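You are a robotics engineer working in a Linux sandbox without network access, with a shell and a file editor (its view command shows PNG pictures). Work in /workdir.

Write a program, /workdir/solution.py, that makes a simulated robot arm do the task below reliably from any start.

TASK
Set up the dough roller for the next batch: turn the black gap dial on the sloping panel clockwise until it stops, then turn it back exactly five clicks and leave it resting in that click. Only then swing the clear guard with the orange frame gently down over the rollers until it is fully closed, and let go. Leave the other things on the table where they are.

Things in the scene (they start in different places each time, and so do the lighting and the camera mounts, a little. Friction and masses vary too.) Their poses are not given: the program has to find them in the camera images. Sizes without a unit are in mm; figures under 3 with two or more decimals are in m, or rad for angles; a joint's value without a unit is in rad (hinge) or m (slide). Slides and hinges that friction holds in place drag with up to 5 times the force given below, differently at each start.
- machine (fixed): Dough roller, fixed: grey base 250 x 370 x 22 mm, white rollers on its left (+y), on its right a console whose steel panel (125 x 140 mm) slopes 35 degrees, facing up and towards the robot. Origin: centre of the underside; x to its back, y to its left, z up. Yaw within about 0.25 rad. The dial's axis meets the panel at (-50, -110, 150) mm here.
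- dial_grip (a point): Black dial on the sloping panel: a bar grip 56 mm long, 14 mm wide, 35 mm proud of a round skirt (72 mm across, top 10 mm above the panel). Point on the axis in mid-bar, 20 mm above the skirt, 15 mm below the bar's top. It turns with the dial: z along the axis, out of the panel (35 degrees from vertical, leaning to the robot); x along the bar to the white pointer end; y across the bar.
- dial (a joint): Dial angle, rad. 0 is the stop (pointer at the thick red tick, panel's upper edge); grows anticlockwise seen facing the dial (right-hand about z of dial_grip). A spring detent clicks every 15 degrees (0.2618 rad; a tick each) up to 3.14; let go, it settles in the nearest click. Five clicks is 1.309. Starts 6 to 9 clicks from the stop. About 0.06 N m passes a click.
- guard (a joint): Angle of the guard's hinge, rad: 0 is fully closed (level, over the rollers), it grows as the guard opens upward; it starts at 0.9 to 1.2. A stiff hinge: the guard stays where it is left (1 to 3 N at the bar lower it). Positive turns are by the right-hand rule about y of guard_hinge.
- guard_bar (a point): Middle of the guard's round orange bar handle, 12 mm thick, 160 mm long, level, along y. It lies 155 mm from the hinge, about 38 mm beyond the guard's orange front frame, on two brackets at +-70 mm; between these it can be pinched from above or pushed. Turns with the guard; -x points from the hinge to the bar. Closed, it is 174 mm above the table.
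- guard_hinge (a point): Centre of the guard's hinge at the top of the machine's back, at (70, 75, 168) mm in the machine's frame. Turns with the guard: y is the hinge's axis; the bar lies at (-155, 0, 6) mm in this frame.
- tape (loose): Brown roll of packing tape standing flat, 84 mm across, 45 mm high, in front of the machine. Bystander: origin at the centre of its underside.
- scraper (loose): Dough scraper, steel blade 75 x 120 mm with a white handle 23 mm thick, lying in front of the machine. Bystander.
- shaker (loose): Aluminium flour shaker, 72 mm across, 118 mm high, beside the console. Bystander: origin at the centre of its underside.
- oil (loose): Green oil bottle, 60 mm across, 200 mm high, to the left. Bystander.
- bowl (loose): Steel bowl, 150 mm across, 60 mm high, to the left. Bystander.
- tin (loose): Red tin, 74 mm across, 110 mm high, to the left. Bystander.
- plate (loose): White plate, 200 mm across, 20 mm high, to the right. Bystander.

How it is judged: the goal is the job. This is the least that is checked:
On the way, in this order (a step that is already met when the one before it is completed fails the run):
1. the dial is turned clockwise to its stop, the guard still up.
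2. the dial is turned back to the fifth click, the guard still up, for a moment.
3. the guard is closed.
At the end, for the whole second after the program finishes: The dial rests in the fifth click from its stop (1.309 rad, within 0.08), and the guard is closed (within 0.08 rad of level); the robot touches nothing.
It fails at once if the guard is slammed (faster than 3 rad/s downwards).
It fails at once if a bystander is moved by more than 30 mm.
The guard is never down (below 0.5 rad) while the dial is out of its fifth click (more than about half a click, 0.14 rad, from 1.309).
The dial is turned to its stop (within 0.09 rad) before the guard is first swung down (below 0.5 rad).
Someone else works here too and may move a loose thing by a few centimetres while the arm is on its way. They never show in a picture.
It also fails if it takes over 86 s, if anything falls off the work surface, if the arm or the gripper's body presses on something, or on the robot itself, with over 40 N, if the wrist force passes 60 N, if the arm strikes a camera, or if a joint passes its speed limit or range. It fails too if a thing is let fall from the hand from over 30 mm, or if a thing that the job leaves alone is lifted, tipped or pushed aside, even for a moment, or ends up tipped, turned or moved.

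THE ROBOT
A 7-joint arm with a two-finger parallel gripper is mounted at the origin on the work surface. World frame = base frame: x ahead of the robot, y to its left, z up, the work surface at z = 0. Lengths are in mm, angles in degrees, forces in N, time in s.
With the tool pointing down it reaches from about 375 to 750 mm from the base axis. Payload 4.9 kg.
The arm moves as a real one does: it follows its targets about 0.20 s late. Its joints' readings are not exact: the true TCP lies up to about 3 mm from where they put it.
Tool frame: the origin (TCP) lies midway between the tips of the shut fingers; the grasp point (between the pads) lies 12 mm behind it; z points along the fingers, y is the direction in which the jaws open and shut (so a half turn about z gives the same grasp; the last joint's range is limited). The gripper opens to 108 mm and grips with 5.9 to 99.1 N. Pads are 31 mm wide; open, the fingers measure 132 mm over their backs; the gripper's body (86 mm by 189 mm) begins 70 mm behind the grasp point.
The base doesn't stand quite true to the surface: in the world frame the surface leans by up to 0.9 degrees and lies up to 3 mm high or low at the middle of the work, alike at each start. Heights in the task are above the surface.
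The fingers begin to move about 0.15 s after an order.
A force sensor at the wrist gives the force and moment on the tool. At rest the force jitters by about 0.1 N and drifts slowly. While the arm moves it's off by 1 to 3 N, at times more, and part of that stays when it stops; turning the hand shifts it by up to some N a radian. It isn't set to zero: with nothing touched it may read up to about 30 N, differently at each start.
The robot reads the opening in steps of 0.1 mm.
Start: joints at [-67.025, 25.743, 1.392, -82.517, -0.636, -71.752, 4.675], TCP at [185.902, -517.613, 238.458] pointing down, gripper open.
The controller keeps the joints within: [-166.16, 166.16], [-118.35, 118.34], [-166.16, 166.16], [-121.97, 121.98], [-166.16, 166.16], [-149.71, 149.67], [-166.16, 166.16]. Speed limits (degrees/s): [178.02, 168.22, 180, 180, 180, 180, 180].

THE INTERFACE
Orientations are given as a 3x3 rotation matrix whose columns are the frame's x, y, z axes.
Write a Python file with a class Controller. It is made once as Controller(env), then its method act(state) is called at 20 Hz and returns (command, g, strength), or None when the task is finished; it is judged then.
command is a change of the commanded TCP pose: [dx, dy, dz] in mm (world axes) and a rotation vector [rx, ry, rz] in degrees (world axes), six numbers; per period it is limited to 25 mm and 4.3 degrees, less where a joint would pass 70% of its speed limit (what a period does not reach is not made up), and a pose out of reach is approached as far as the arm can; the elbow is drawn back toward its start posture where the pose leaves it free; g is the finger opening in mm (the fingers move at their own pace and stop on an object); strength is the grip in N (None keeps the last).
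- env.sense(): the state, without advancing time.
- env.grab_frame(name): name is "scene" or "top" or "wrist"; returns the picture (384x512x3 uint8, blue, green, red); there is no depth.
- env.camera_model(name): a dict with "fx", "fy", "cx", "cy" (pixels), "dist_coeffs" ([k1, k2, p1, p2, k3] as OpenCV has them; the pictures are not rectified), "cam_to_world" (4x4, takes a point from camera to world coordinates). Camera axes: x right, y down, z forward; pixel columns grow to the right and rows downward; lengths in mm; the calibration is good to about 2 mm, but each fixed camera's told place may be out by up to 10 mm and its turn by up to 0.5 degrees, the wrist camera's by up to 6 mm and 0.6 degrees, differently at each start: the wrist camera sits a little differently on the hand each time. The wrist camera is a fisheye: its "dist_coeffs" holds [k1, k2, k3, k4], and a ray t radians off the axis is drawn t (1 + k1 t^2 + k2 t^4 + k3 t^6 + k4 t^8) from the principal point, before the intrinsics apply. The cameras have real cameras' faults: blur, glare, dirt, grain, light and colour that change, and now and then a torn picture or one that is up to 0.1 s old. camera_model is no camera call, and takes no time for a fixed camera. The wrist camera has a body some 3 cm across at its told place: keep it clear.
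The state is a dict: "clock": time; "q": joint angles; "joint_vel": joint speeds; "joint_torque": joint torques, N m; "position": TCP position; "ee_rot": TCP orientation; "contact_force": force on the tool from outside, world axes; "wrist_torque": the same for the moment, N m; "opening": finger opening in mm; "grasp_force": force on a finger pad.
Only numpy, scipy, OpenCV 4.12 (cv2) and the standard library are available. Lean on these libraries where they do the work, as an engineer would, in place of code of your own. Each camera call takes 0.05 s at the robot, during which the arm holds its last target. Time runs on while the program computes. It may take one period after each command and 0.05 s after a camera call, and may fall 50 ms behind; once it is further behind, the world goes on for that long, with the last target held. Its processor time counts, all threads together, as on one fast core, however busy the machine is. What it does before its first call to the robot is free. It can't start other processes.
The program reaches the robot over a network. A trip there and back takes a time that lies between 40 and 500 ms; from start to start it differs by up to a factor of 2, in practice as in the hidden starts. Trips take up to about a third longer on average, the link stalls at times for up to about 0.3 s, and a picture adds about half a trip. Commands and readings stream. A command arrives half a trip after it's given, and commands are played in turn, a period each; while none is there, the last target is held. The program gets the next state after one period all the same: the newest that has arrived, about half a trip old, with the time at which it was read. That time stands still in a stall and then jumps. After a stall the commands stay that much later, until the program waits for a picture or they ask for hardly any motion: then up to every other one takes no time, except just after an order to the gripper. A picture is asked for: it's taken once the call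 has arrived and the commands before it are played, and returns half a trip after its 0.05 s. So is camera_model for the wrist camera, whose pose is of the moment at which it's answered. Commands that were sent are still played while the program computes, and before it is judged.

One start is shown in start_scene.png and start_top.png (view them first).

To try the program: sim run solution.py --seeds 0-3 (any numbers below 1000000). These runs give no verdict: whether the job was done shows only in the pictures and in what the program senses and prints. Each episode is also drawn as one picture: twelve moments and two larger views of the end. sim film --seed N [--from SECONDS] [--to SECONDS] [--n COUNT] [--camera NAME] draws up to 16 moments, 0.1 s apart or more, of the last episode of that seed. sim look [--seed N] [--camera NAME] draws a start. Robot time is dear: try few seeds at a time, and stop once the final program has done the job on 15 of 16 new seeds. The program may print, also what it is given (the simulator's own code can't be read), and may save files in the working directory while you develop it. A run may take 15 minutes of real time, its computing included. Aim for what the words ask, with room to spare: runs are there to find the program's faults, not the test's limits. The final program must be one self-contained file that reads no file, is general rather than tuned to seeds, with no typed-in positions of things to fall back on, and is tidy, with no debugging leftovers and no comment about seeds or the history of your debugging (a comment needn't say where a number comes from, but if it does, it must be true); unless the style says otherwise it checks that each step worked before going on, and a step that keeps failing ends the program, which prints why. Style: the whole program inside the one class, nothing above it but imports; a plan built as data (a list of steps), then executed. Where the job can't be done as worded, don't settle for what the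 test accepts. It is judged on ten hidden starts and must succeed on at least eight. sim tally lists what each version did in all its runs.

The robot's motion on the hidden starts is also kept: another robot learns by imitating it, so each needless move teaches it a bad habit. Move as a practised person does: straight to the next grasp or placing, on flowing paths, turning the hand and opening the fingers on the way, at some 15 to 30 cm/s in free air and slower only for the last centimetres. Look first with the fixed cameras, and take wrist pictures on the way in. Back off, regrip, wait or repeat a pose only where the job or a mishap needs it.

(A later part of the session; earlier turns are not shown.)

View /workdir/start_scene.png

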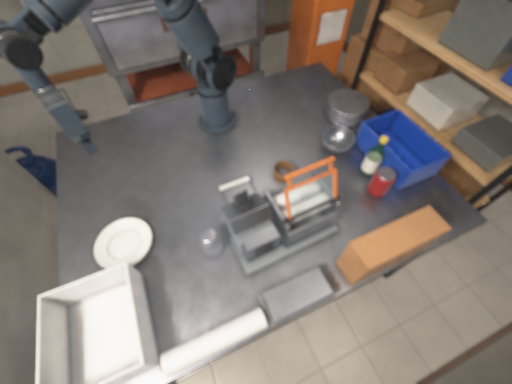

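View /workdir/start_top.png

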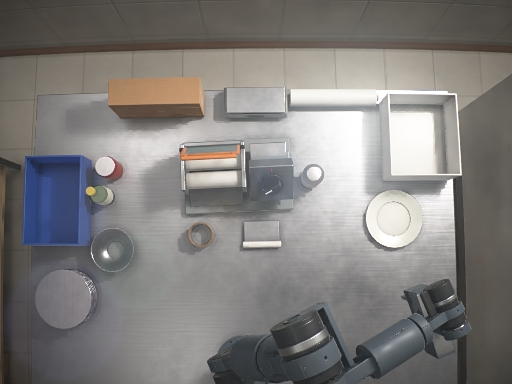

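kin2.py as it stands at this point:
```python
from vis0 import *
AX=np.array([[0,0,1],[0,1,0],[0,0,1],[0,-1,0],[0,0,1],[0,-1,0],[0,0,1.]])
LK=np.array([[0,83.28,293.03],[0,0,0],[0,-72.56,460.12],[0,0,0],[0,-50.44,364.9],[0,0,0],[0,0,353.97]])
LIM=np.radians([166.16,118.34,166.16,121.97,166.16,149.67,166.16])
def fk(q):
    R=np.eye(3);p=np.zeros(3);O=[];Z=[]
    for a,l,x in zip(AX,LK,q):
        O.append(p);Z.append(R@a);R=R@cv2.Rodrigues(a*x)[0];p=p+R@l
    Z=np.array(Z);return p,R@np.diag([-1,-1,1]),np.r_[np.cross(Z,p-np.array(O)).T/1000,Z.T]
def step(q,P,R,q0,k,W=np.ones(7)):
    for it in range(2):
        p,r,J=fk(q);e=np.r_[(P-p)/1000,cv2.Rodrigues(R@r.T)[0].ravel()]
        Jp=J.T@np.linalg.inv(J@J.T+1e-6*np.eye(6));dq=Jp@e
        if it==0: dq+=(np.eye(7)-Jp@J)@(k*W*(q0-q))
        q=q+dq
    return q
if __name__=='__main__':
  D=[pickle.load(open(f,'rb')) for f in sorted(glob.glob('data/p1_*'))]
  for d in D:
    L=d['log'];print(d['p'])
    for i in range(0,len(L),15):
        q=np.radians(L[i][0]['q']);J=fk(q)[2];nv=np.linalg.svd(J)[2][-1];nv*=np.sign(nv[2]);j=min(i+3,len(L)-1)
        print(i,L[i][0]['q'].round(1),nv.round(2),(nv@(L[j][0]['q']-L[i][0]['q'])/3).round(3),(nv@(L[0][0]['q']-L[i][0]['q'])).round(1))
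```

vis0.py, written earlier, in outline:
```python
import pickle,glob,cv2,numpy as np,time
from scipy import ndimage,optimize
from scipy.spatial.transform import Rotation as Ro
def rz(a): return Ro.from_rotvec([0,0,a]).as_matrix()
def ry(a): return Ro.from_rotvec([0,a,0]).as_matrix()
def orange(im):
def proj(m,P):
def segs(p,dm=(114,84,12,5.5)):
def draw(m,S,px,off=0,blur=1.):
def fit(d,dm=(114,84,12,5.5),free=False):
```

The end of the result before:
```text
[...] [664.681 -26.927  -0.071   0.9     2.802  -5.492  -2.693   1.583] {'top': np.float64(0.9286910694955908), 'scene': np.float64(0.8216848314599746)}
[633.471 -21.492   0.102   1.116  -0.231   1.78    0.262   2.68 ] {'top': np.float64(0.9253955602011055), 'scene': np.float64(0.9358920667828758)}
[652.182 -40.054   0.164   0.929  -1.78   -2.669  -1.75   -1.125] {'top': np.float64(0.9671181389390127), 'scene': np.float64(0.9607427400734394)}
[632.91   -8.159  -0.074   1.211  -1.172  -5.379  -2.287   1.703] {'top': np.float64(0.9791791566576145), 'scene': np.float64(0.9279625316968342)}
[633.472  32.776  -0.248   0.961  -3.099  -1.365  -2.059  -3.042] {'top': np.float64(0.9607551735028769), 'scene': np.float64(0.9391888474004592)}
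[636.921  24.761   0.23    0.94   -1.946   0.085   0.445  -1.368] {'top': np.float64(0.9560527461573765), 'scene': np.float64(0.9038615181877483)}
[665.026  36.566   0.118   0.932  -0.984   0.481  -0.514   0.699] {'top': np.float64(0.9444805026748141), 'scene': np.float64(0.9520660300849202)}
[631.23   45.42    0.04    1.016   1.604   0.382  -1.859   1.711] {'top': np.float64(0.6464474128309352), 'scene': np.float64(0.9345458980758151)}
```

```bash
cd /workdir; cat > kin4.py <<'E'
from kin2 import *
exec(open('kin3.py').read().split('for mx')[0])
for mx,my,yaw in [(610,75,-.25),(610,14,-.24),(633,33,-.25),(610,75,-.1),(610,75,0),(616,-27,-.15)]:
  for so in (0,50):
    M=rz(yaw);Pn=M@ry(-np.radians(35));n=Pn[:,2];c=M@[-50,-110,150]+[mx,my,0]+(20+so)*n
    R=Pn@np.diag([1,-1,-1]);print(mx,my,yaw,so);q=np.radians([40,30,-70,-105,60,-20,-40.])
    for q3 in (-80,-60,-50,-40,-30,-20,-10,0):
        a,e=ik(c,R,q3,q);q=np.radians(a);print('   ',a.round(),round(e,4))
E
python3 kin4.py
```

```text
610 75 -0.25 0
    [  54.   57.  -80. -112.   90.  -44.  -53.] 0.0
    [  52.   38.  -60. -114.   68.  -21.  -38.] 0.0
    [  49.   32.  -50. -116.   49.  -13.  -21.] 0.0
    [  45.   26.  -40. -121.   15.   -6.   13.] 0.0
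    [  25.   18.  -30. -129. -129.    1.  143.] 0.0086
    [  16.   16.  -20. -132. -125.   -3.  137.] 0.0
    [  10.   14.  -10. -135. -111.   -7.  124.] 0.0
    [   2.   12.    0. -137. -106.   -9.  120.] 0.0
610 75 -0.25 50
    [  61.   47.  -80. -113.   76.  -38.  -41.] 0.0
    [  61.   29.  -60. -117.   37.  -17.   -6.] 0.0
    [  58.   22.  -50. -122.    3.  -11.   26.] 0.0
    [  50.   16.  -40. -128.  -33.  -10.   59.] 0.0
    [  40.   12.  -30. -131.  -51.  -11.   74.] 0.0
    [  30.    9.  -20. -133.  -58.  -13.   79.] 0.0
    [  20.    6.  -10. -135.  -63.  -14.   82.] 0.0
    [  10.    4.    0. -136.  -65.  -15.   84.] 0.0
610 14 -0.24 0
    [  42.   56.  -80. -112.   94.  -50.  -65.] 0.0
    [  40.   37.  -60. -113.   77.  -26.  -57.] 0.0
    [  36.   31.  -50. -115.   65.  -18.  -47.] 0.0
    [  31.   25.  -40. -117.   48.  -12.  -32.] 0.0
    [  26.   21.  -30. -122.   20.   -6.   -4.] 0.0
    [  17.   17.  -20. -128.  -24.   -3.   37.] 0.0168
    [  -2.   13.  -10. -133. -122.    0.  125.] 0.0155
    [ -15.   12.    0. -132. -156.    1.  155.] 0.0044
610 14 -0.24 50
    [  49.   46.  -80. -113.   82.  -43.  -57.] 0.0
    [  48.   28.  -60. -116.   53.  -21.  -33.] 0.0
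    [  45.   21.  -50. -119.   31.  -14.  -12.] 0.0
    [  39.   16.  -40. -123.    4.  -10.   13.] 0.0
    [  30.   12.  -30. -128.  -22.   -9.   37.] 0.0
    [  20.    9.  -20. -131.  -40.   -8.   52.] 0.0
    [   9.    6.  -10. -134.  -49.   -9.   60.] 0.0
    [  -1.    4.    0. -136.  -54.   -9.   64.] 0.0
633 33 -0.25 0
    [  45.   58.  -80. -109.   93.  -49.  -59.] 0.0
    [  42.   40.  -60. -110.   74.  -26.  -49.] 0.0
    [  39.   33.  -50. -112.   61.  -18.  -38.] 0.0
    [  35.   28.  -40. -115.   41.  -11.  -20.] 0.0
    [  29.   24.  -30. -120.    7.   -5.   13.] 0.0
    [  12.   18.  -20. -129. -106.    1.  115.] 0.0107
    [  -2.   16.  -10. -129. -149.    1.  153.] 0.0001
    [  -7.   14.    0. -133. -116.   -5.  122.] 0.0
633 33 -0.25 50
    [  51.   49.  -80. -110.   81.  -43.  -51.] 0.0
    [  50.   31.  -60. -113.   52.  -22.  -28.] 0.0
    [  47.   25.  -50. -116.   30.  -15.   -8.] 0.0
    [  41.   19.  -40. -121.    3.  -11.   18.] 0.0
    [  33.   15.  -30. -125.  -25.   -9.   43.] 0.0
    [  23.   11.  -20. -129.  -43.  -10.   59.] 0.0
    [  12.    9.  -10. -131.  -53.  -11.   67.] 0.0
    [   3.    7.    0. -133.  -58.  -11.   72.] 0.0
610 75 -0.1 0
    [  46.   57.  -80. -111.   95.  -53.  -69.] 0.0
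    [  43.   38.  -60. -112.   79.  -29.  -62.] 0.0
    [  39.   31.  -50. -113.   69.  -21.  -54.] 0.0
    [  34.   26.  -40. -115.   55.  -14.  -42.] 0.0
    [  29.   22.  -30. -119.   36.   -9.  -24.] 0.0
    [  22.   19.  -20. -125.   -0.   -3.   11.] 0.0
    [  11.   14.  -10. -130.  -46.   -2.   53.] 0.0163
    [  -7.   12.    0. -133. -123.    0.  122.] 0.0152
610 75 -0.1 50
    [  52.   47.  -80. -112.   84.  -46.  -62.] 0.0
    [  50.   28.  -60. -114.   59.  -24.  -42.] 0.0
    [  47.   22.  -50. -117.   41.  -17.  -26.] 0.0
    [  41.   17.  -40. -120.   20.  -13.   -7.] 0.0
    [  34.   13.  -30. -124.   -2.  -10.   14.] 0.0
    [  24.   10.  -20. -128.  -21.   -9.   31.] 0.0
    [  14.    7.  -10. -131.  -34.   -8.   43.] 0.0
    [   4.    5.    0. -134.  -42.   -8.   50.] 0.0
610 75 0 0
    [  40.   57.  -80. -110.   97.  -59.  -77.] 0.0
    [  37.   39.  -60. -110.   83.  -36.  -73.] 0.0
    [  33.   32.  -50. -111.   75.  -27.  -68.] 0.0
    [  28.   27.  -40. -113.   65.  -21.  -61.] 0.0
    [  22.   23.  -30. -115.   54.  -16.  -51.] 0.0
    [  16.   19.  -20. -118.   40.  -11.  -39.] 0.0
    [   9.   17.  -10. -122.   23.   -8.  -21.] 0.0
    [   1.   14.    0. -127.   -7.   -3.    8.] 0.0
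610 75 0 50
    [  45.   48.  -80. -111.   87.  -53.  -72.] 0.0
    [  43.   30.  -60. -112.   67.  -31.  -59.] 0.0
    [  39.   23.  -50. -114.   55.  -24.  -50.] 0.0
    [  33.   18.  -40. -116.   42.  -19.  -38.] 0.0
    [  26.   14.  -30. -119.   29.  -16.  -26.] 0.0
    [  19.   11.  -20. -122.   17.  -13.  -15.] 0.0
    [  10.    9.  -10. -125.    6.  -12.   -5.] 0.0
    [   1.    7.    0. -128.   -3.  -11.    3.] 0.0
616 -27 -0.15 0
    [  30.   58.  -80. -109.   98.  -60.  -78.] 0.0
    [  27.   39.  -60. -110.   83.  -37.  -74.] 0.0
    [  23.   33.  -50. -111.   75.  -29.  -69.] 0.0
    [  18.   27.  -40. -112.   66.  -22.  -63.] 0.0
    [  12.   23.  -30. -114.   55.  -17.  -54.] 0.0
    [   5.   20.  -20. -117.   43.  -12.  -43.] 0.0
    [  -2.   17.  -10. -120.   27.   -9.  -28.] 0.0
    [  -9.   15.    0. -125.    5.   -5.   -6.] 0.0
616 -27 -0.15 50
    [  34.   48.  -80. -110.   88.  -54.  -74.] 0.0
    [  32.   30.  -60. -111.   68.  -32.  -62.] 0.0
    [  28.   24.  -50. -113.   57.  -25.  -53.] 0.0
    [  22.   19.  -40. -115.   45.  -20.  -42.] 0.0
    [  16.   15.  -30. -118.   32.  -17.  -31.] 0.0
    [   8.   12.  -20. -120.   21.  -14.  -21.] 0.0
    [  -1.    9.  -10. -123.   11.  -13.  -11.] 0.0
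    [  -9.    7.    0. -126.    3.  -12.   -3.] 0.0
```

```bash
cd /workdir; cat > t2.py <<'E'
from vis0 import *
D=[pickle.load(open(f,'rb')) for f in sorted(glob.glob('data/p0_[0-7]*'))]
MT=np.array([[0,-0.9723,-0.2337,71.2],[1,0,0,13.9],[0,-0.2337,0.9723,-189.18],[0,0,0,1]])
def pw(m,T,P):
    c=(P-T[:3,3])@T[:3,:3];r=np.linalg.norm(c[...,:2],axis=-1,keepdims=True)+1e-9;t=np.arctan2(r,c[...,2:]);k=m['dist_coeffs']
    return c[...,:2]/r*t*(1+k[0]*t**2+k[1]*t**4)*[m['fx'],m['fy']]+[m['cx'],m['cy']]
if __name__=='__main__':
  o=[]
  for d in D:
    im=cv2.resize((255*(d['wrist'][180:290,70:430]/255.)**.7).astype(np.uint8),None,fx=3,fy=3,interpolation=cv2.INTER_CUBIC)
    P=np.array([[x,s*53.75,0] for x in(-15.5,15.5) for s in(-1,1)]+[[43,y,-82] for y in np.linspace(-94.5,94.5,7)]+[[43,s*94.5,z] for s in (-1,1) for z in(-100,-120)])
    for u in (pw(d['wrist_m'],MT,P)-[70,180]+.5)*3-.5: cv2.circle(im,tuple(u.round().astype(int).tolist()),2,(0,0,255),-1)
    o.append(im)
  cv2.imwrite('z.png',cv2.vconcat([cv2.hconcat(o[i:i+2]) for i in(0,2,4,6)]))
  D=[pickle.load(open(f,'rb')) for f in sorted(glob.glob('data/p1_*'))]
  cv2.imwrite('z2.png',cv2.resize(cv2.vconcat([cv2.hconcat([w[0][145:245,195:295] for w in d['w']]) for d in D]),None,fx=4.5,fy=4.5,interpolation=cv2.INTER_CUBIC))
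E
python3 t2.py
```

View /workdir/z.png

View /workdir/z2.png

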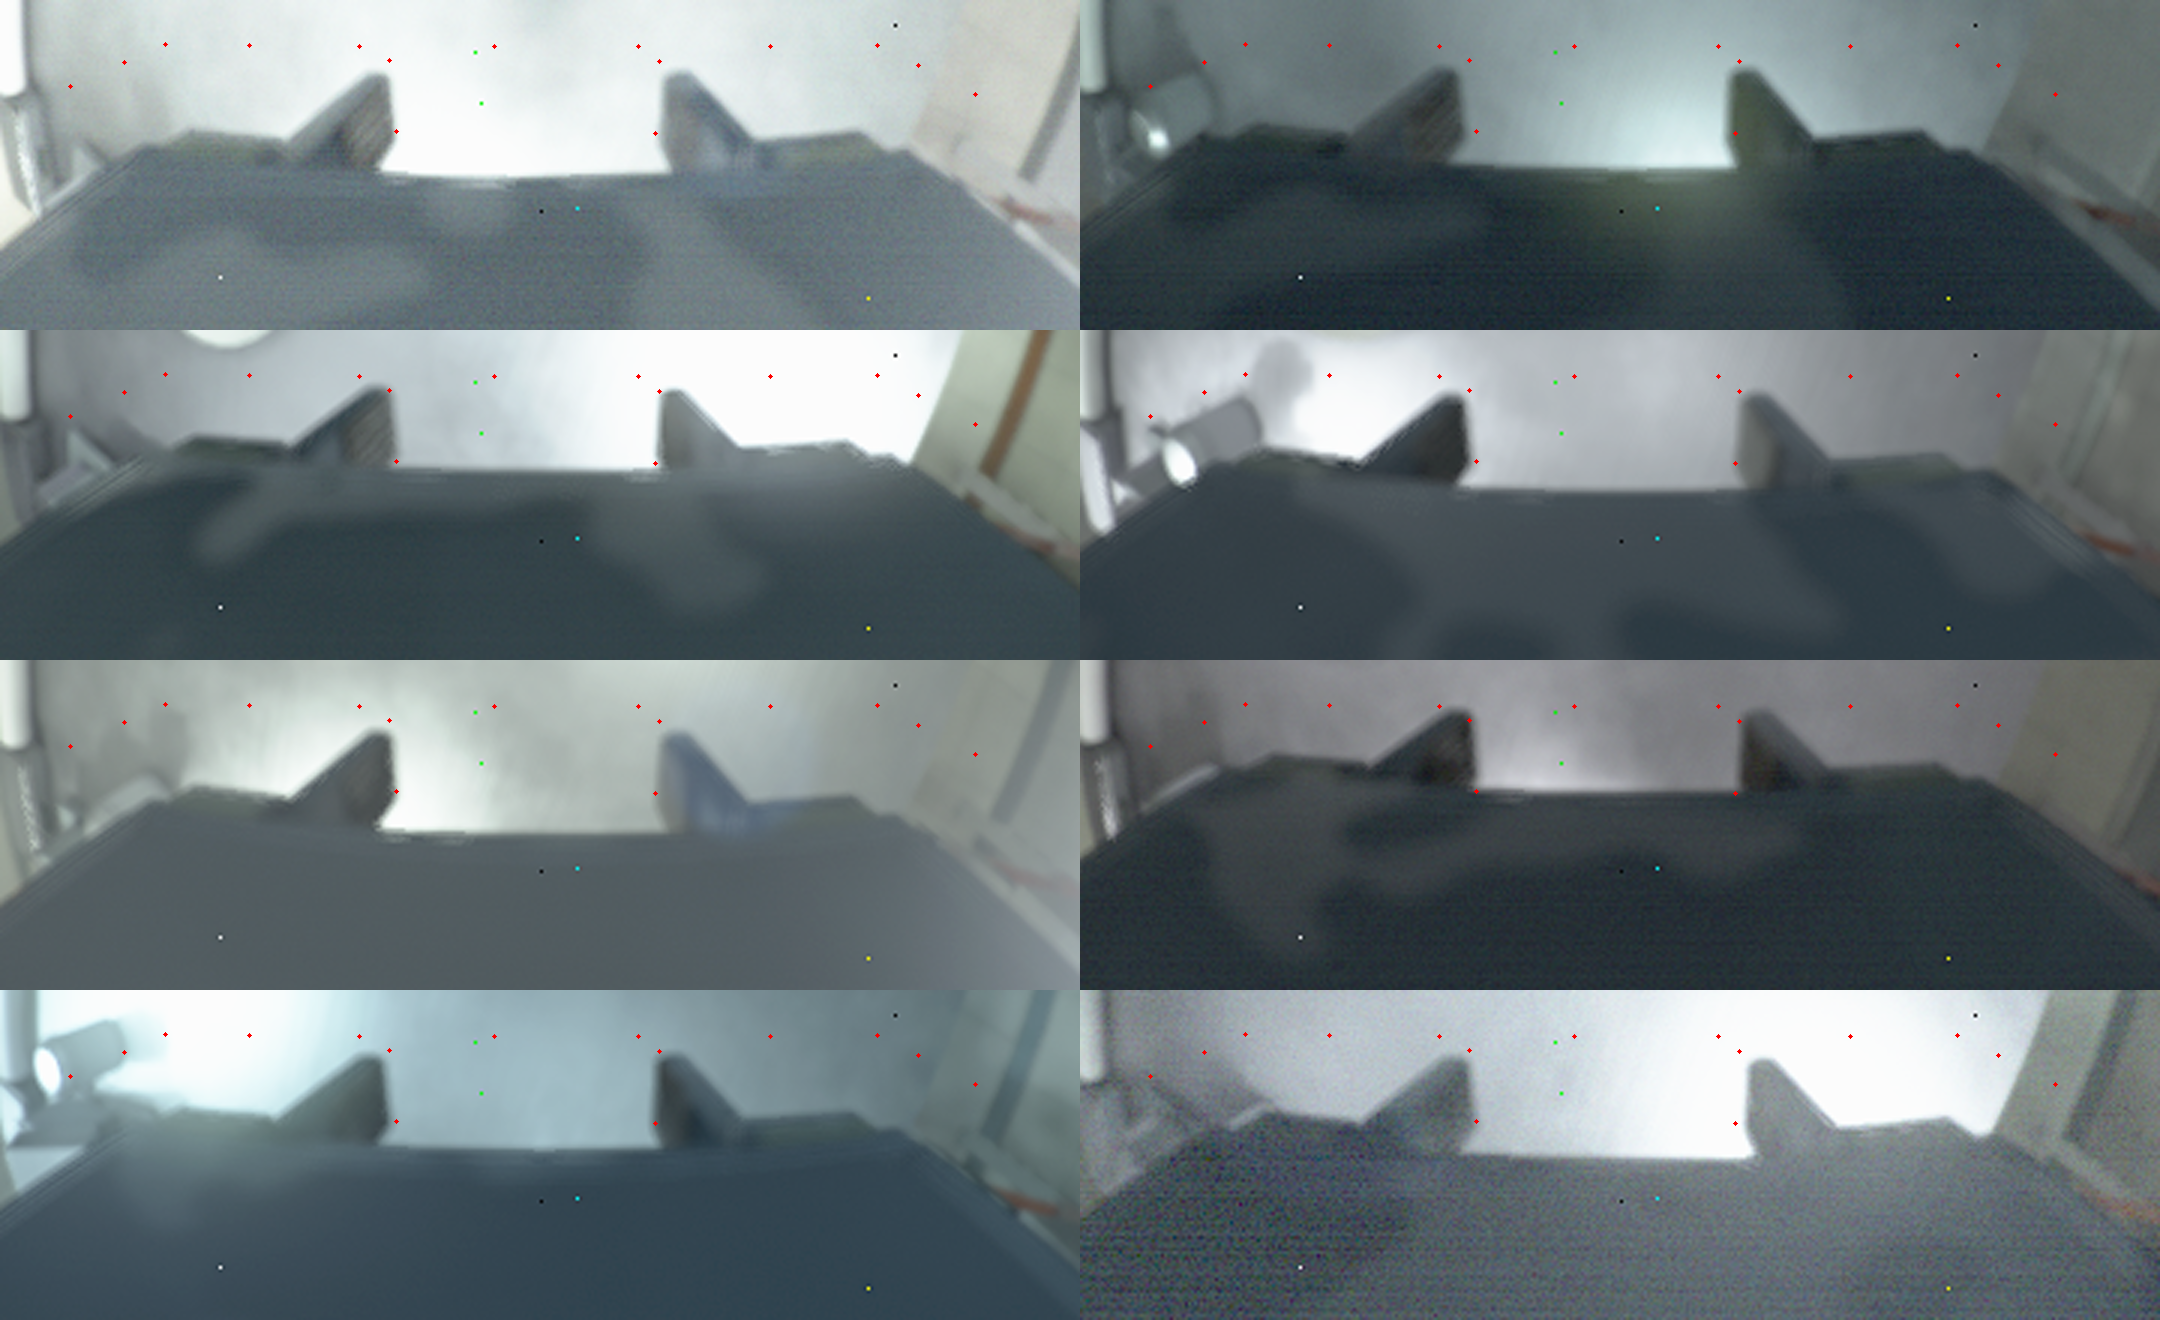

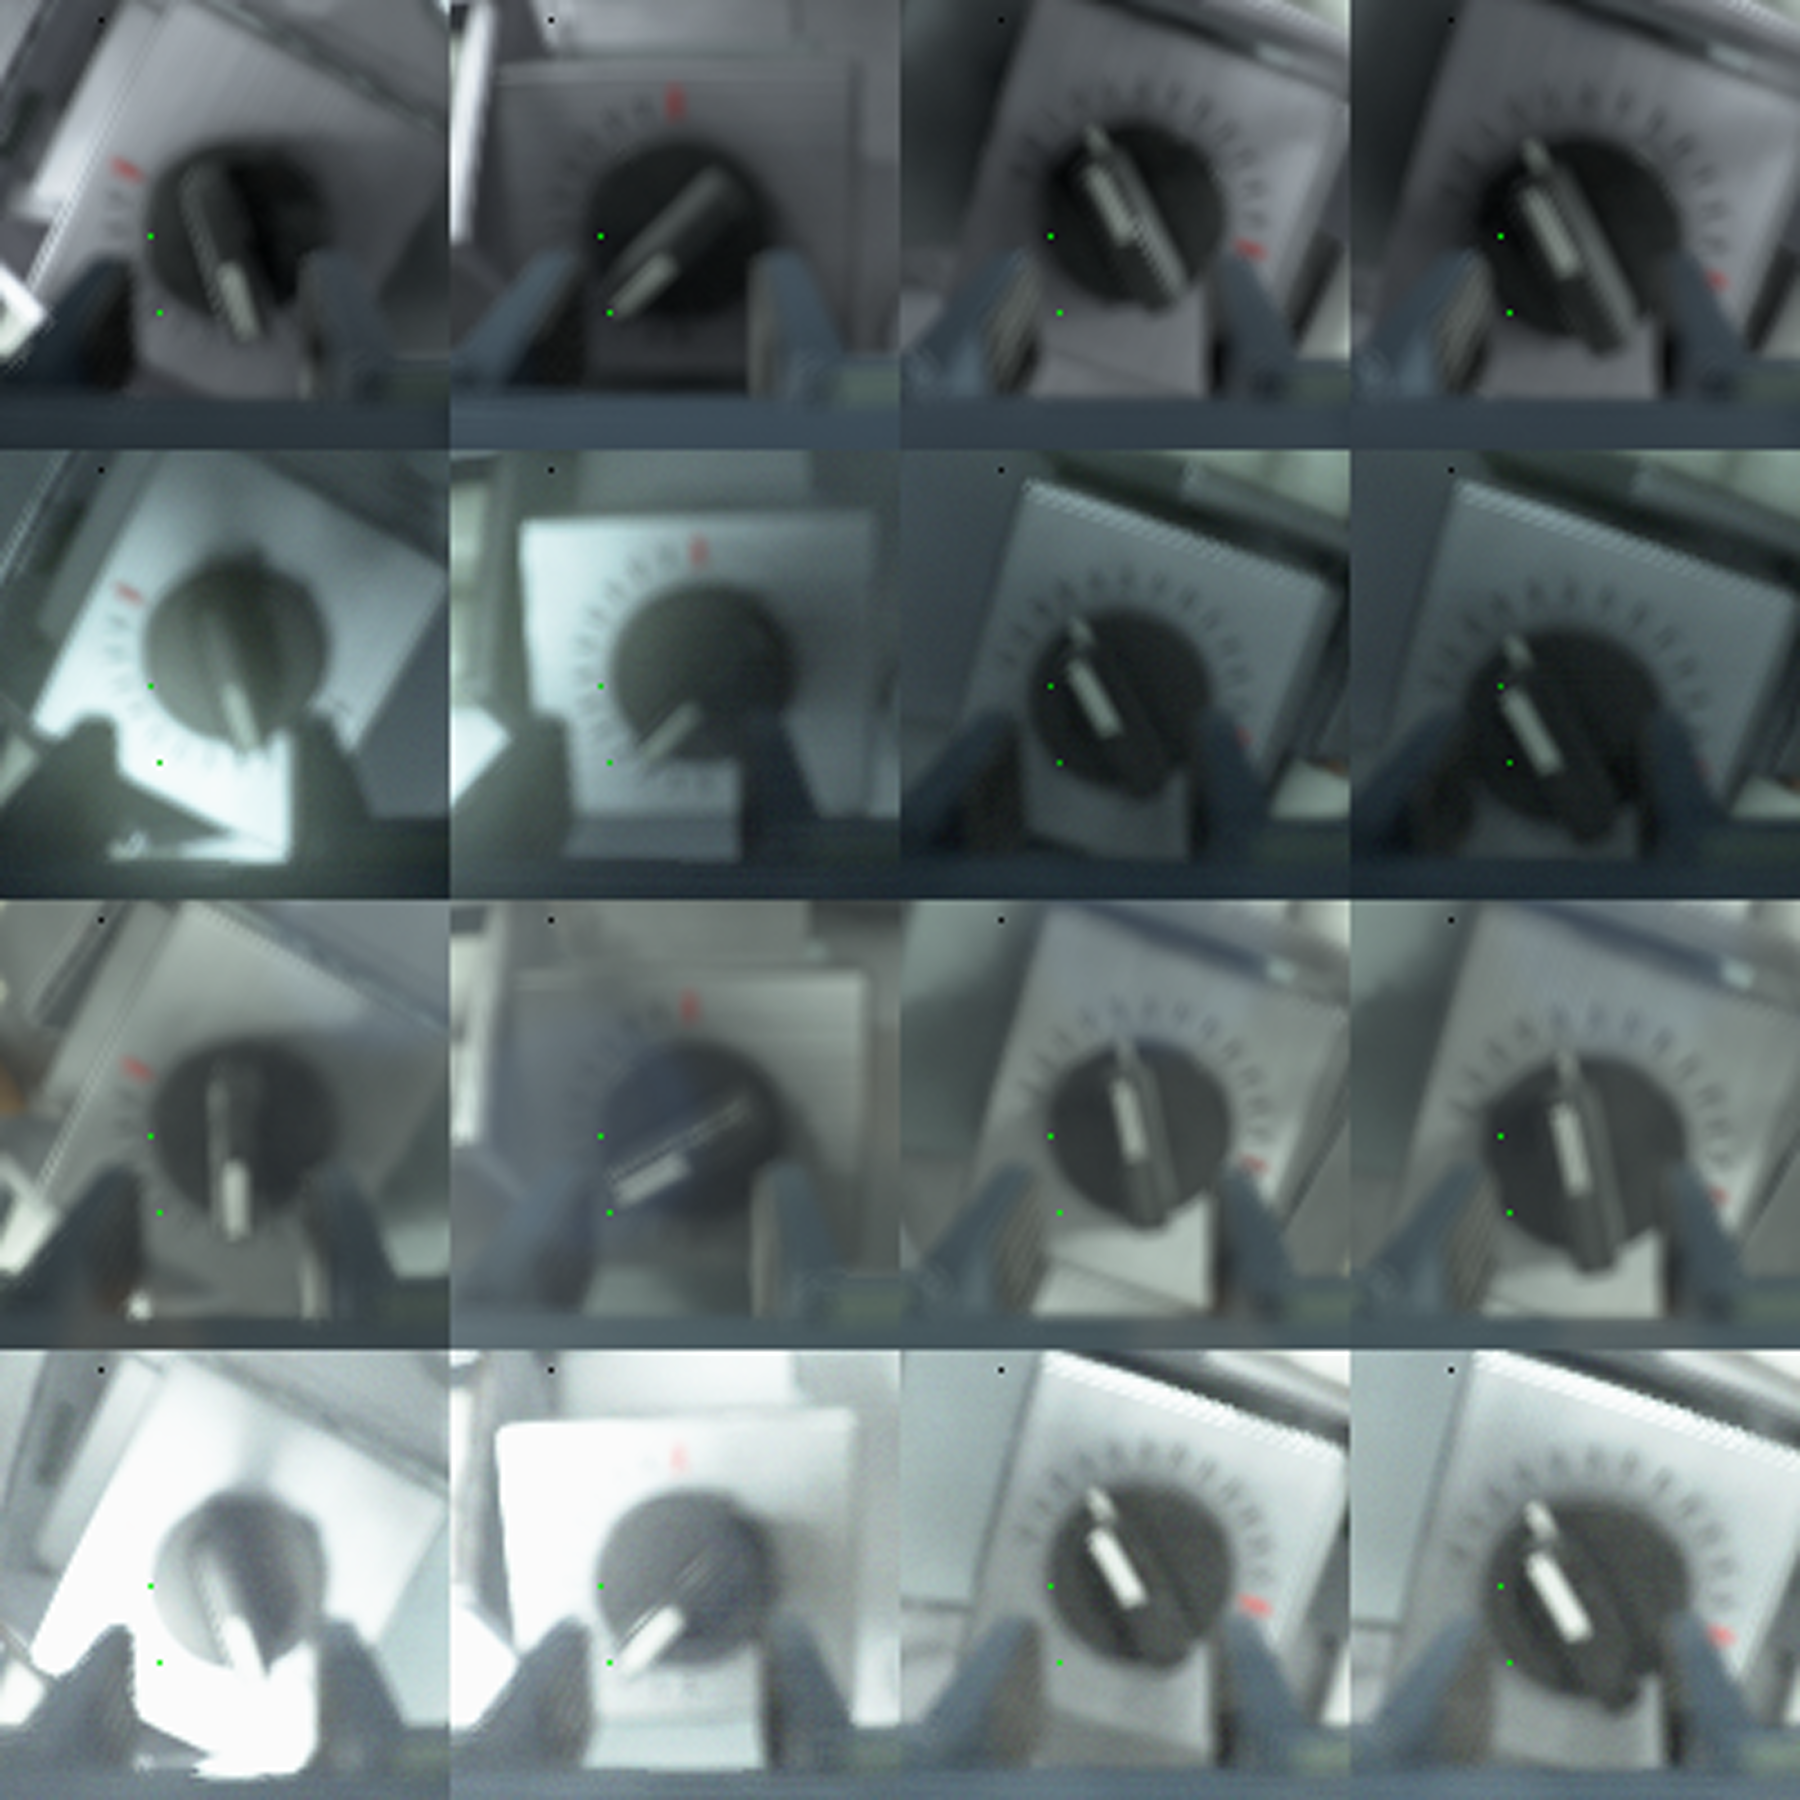

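```bash
cd /workdir; cat > plot.py <<'E'
import cv2,numpy as np
def plot(panels,W=1000,H=170):
    out=[]
    for name,t,Y in panels:
        Y=np.array(Y,float).reshape(len(t),-1);t=np.array(t);im=np.full((H,W,3),255,np.uint8);lo,hi=Y.min(),Y.max()+1e-6
        X=60+(t-t[0])/(t[-1]-t[0])*(W-70)
        for s in range(int(t[0])+1,int(t[-1])+1):
            x=int(60+(s-t[0])/(t[-1]-t[0])*(W-70));cv2.line(im,(x,0),(x,H),(225,225,225));cv2.putText(im,str(s),(x,H-2),0,.35,(0,0,0))
        for v in np.linspace(lo,hi,5):
            y=int(H-12-(v-lo)/(hi-lo)*(H-24));cv2.line(im,(60,y),(W,y),(225,225,225));cv2.putText(im,'%.2f'%v,(0,y+4),0,.4,(0,0,0))
        for k in range(Y.shape[1]):
            cv2.polylines(im,[np.c_[X,H-12-(Y[:,k]-lo)/(hi-lo)*(H-24)].round().astype(np.int32)],False,[(0,0,220),(0,160,0),(220,0,0),(0,0,0),(200,0,200),(0,170,200),(170,170,0)][k%7],1,cv2.LINE_AA)
        cv2.putText(im,name,(70,14),0,.5,(0,0,0));out.append(im)
    return cv2.vconcat(out)
E
cat > t3.py <<'E'
from t2 import *
from plot import plot
D=[pickle.load(open(f,'rb')) for f in sorted(glob.glob('data/p1_*'))]
o=[];o2=[]
for d in D:
    L=d['log'];t=[l[0]['clock'] for l in L];F=np.array([l[0]['contact_force'] for l in L]);M=np.array([l[0]['wrist_torque'] for l in L]);R=np.array([l[0]['ee_rot'] for l in L])
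    o.append(plot([('F world',t,F-F[0]),('M world',t,M-M[0]),('M.z',t,((M-M[0])*R[:,:,2]).sum(1)),('pos err',t,[l[0]['position']-l[1] for l in L]),('open',t,[l[0]['opening'] for l in L])]))
    p=d['p'];Mz=rz(p[2]);Pn=Mz@ry(-np.radians(35));c=Mz@[-50,-110,150]+[p[0],p[1],0];r=[]
    for w in (d['w'][0],d['w'][3]):
     for h in (0,45):
      g=np.mgrid[70:-70:-1/3,70:-70:-1/3];P=c+np.dstack([g[0],g[1],g[0]*0+h])@Pn.T
      uv=pw(w[1],w[1]['cam_to_world'],P).astype(np.float32);r.append(cv2.remap(w[0],uv,None,cv2.INTER_CUBIC))
    o2.append(cv2.hconcat(r))
cv2.imwrite('z.png',cv2.vconcat([cv2.hconcat(o[:2]),cv2.hconcat(o[2:])]));cv2.imwrite('z2.png',cv2.vconcat(o2))
E
python3 t3.py
```

View /workdir/z.png

View /workdir/z2.png

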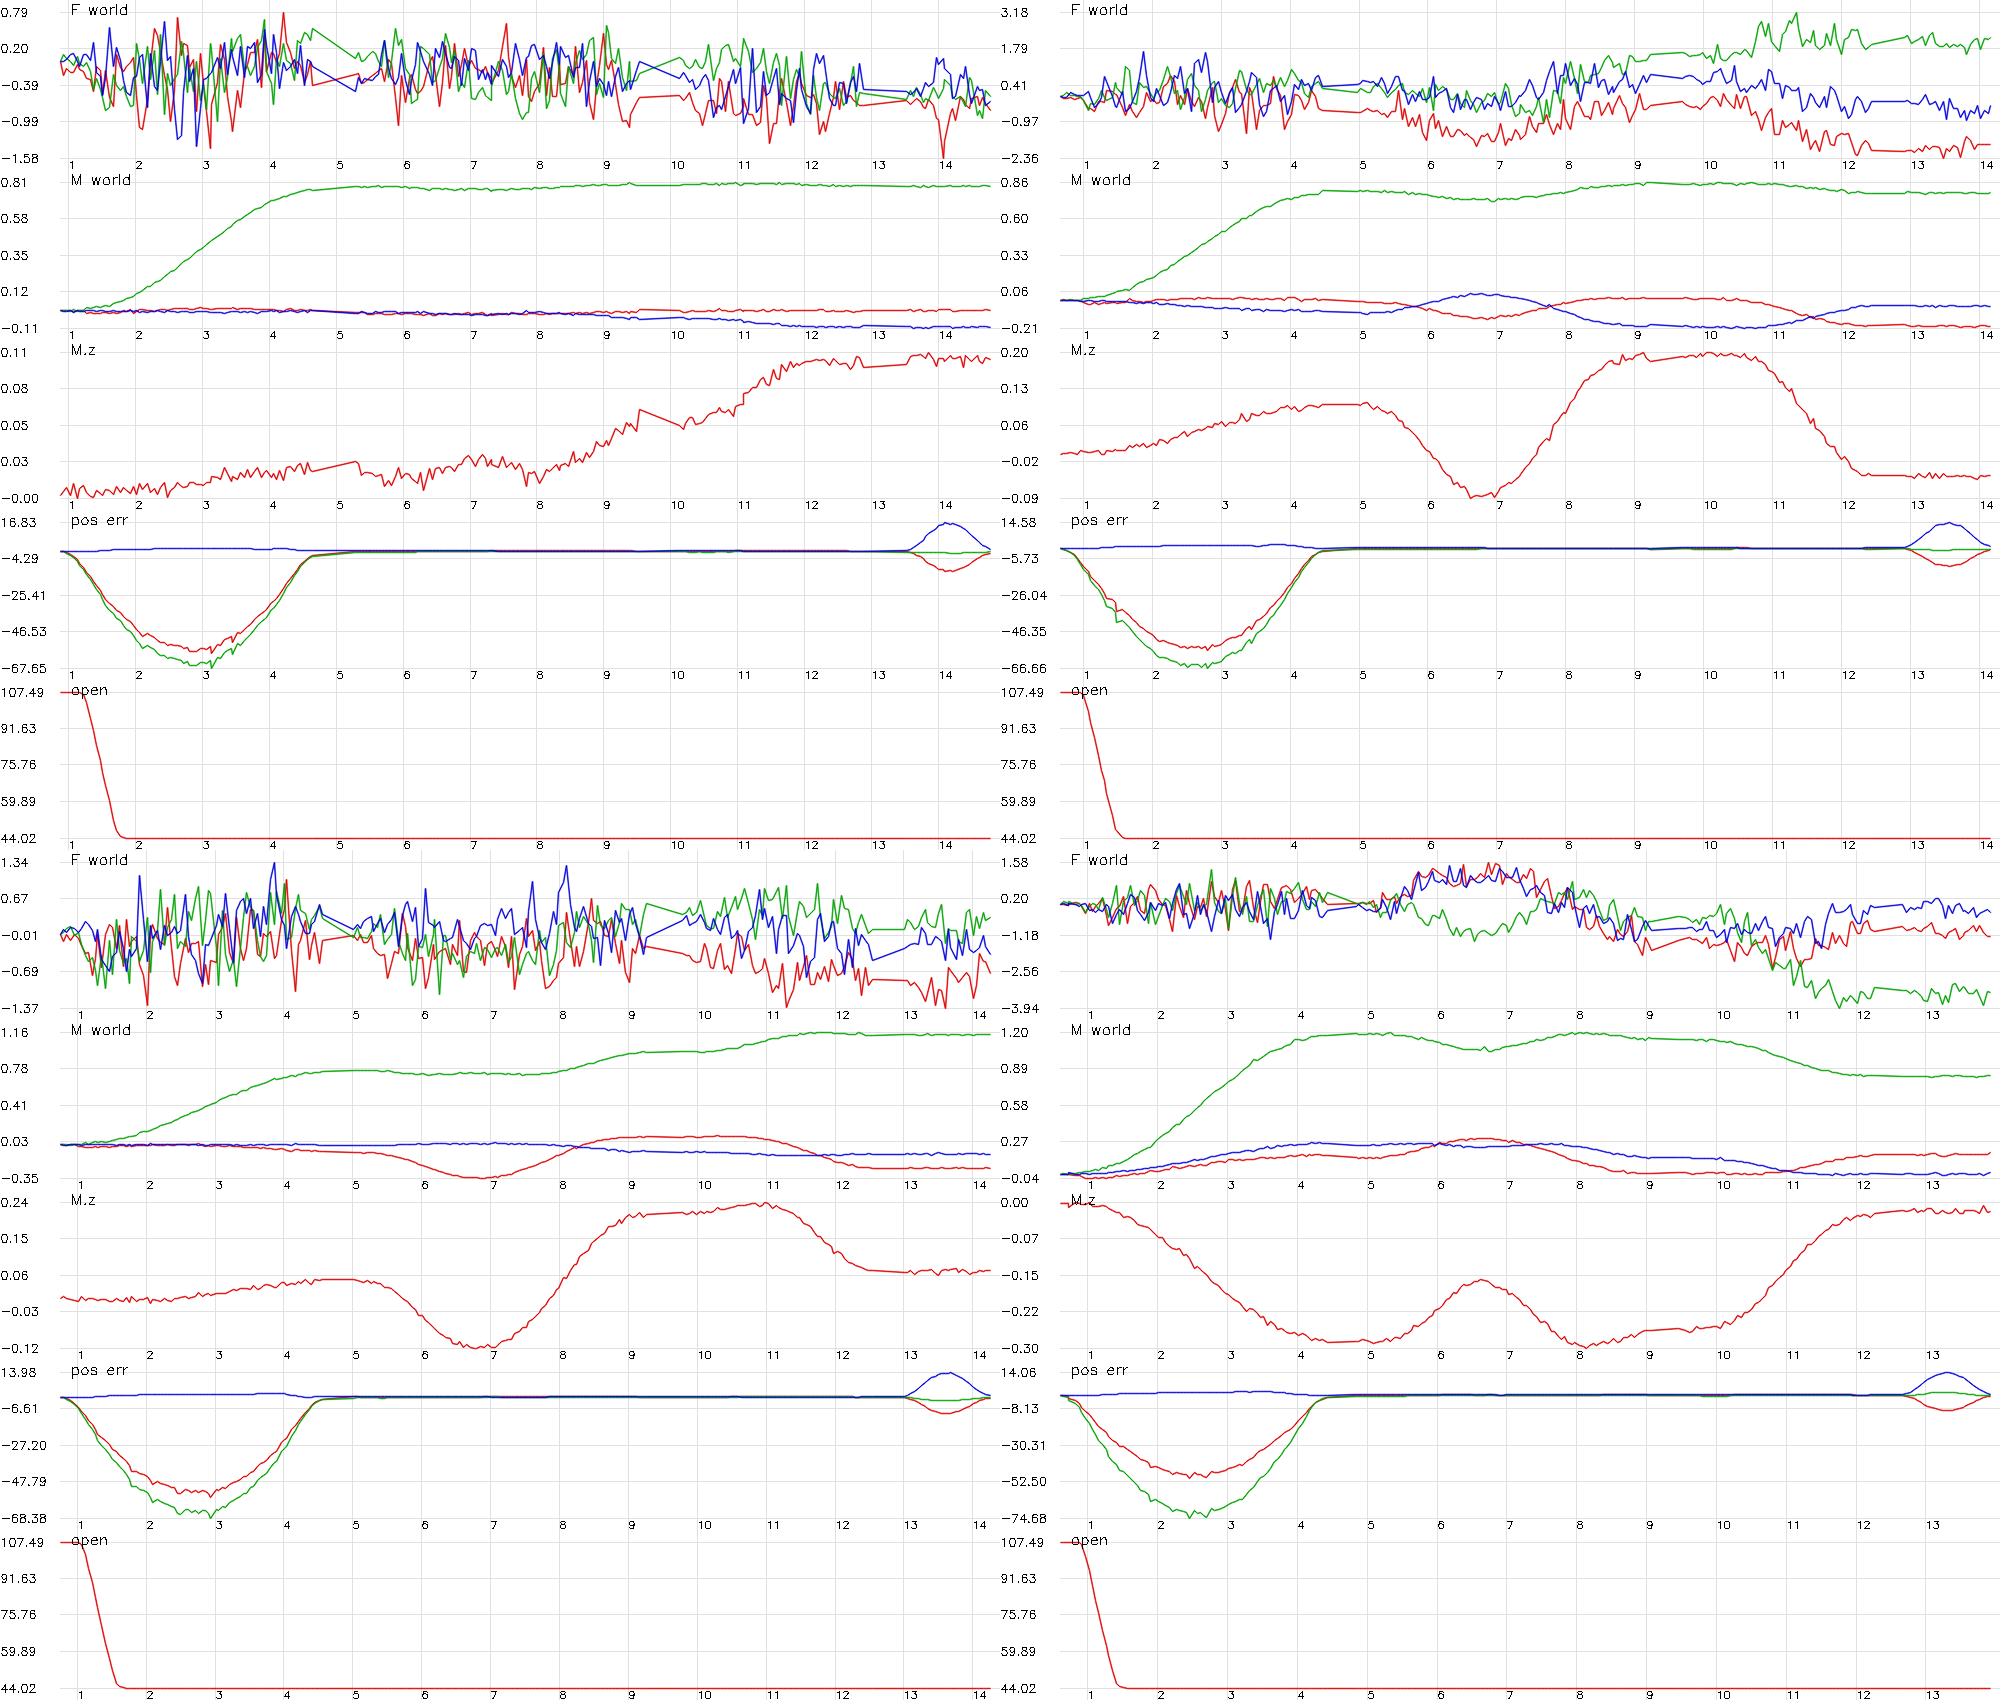

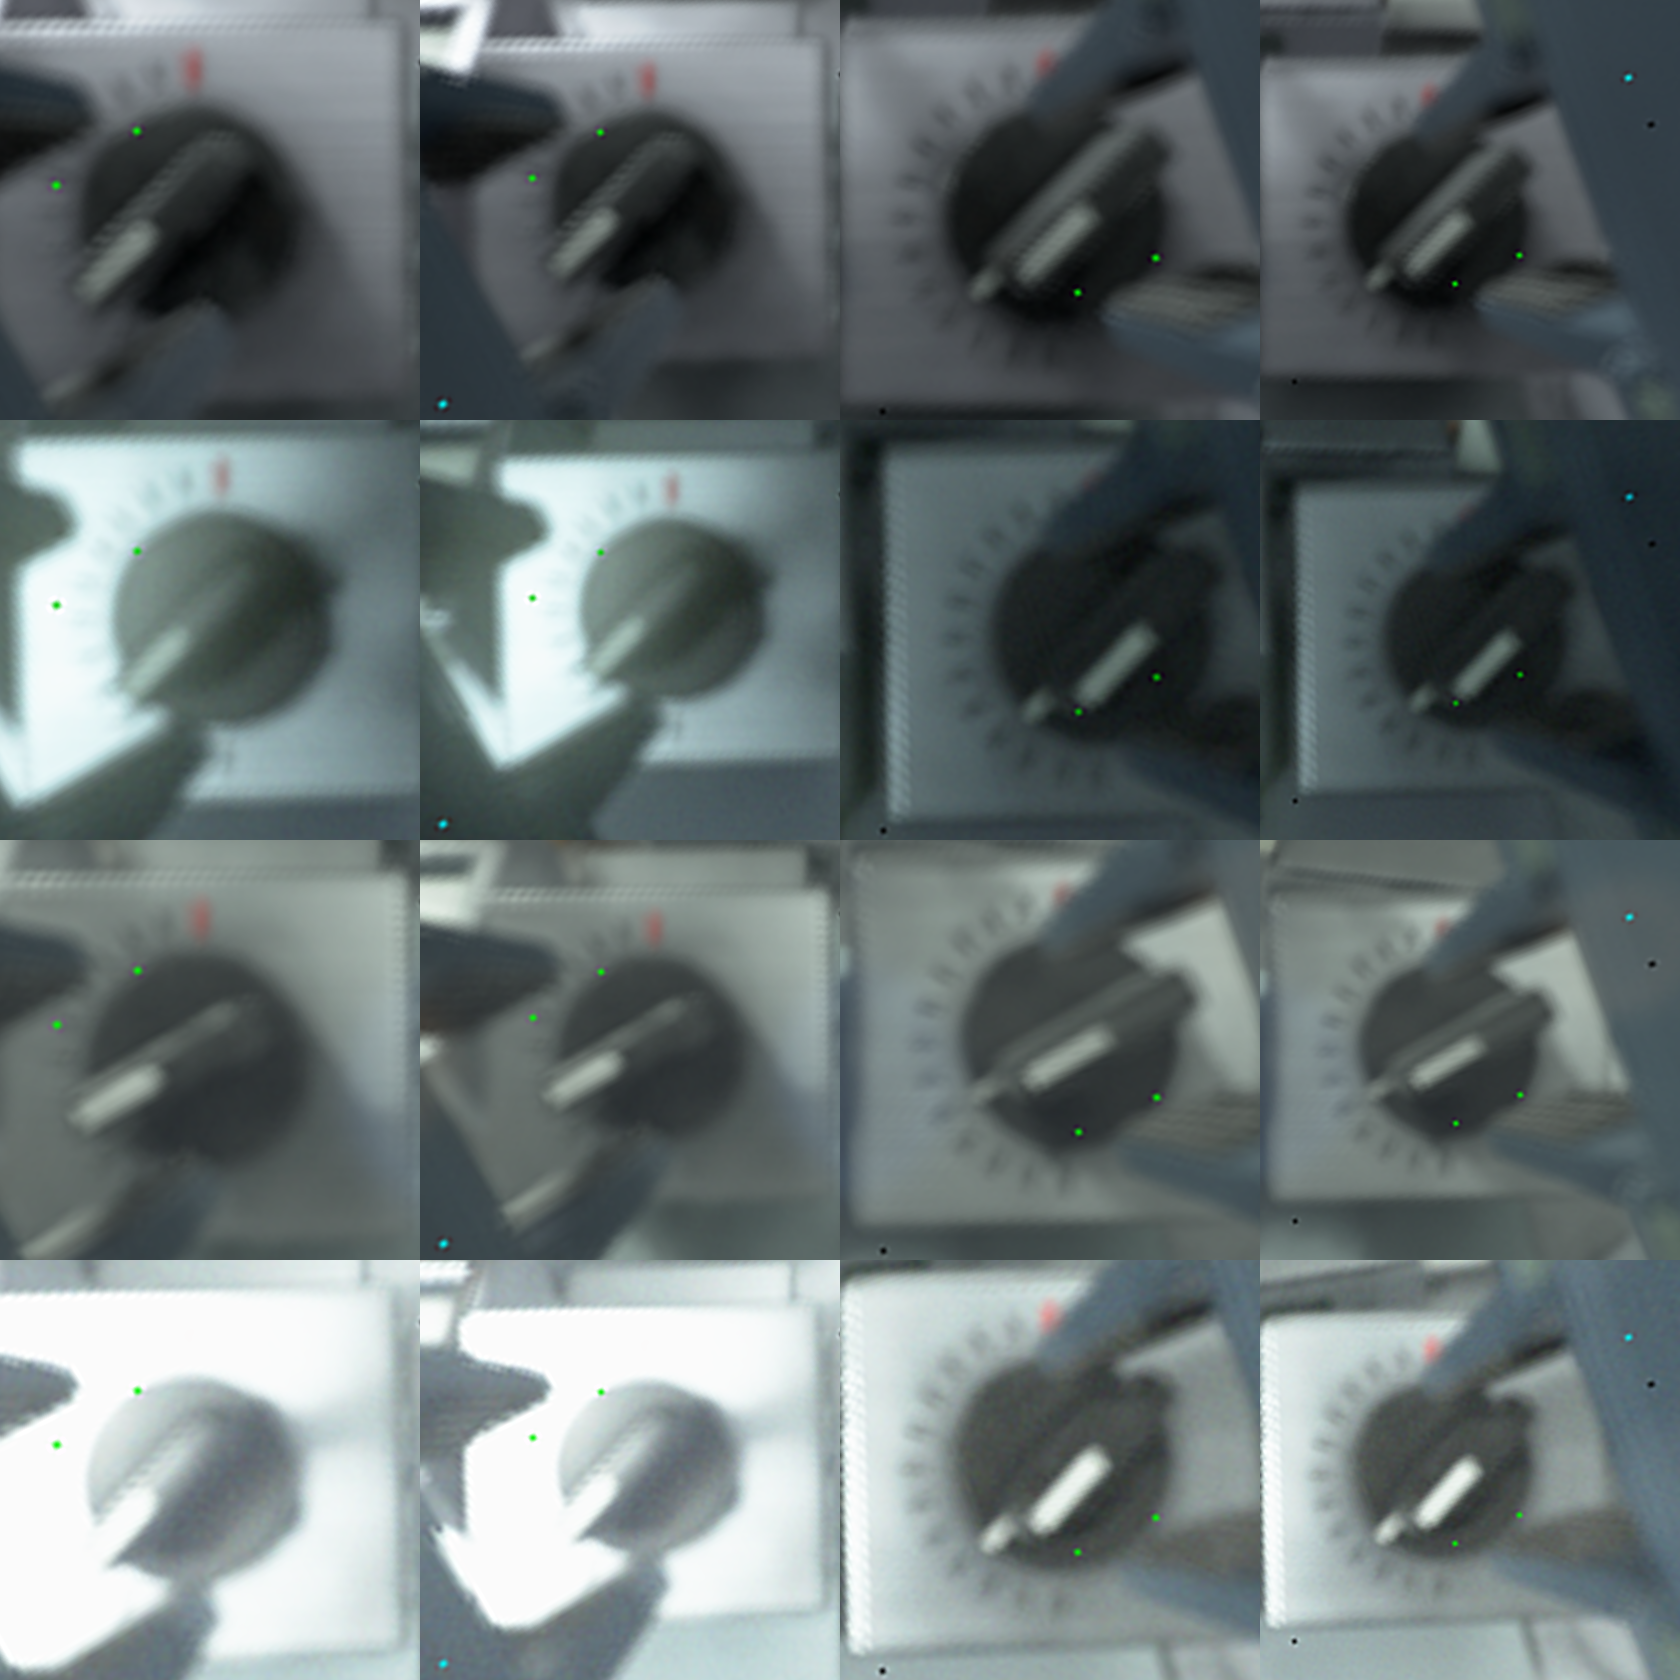

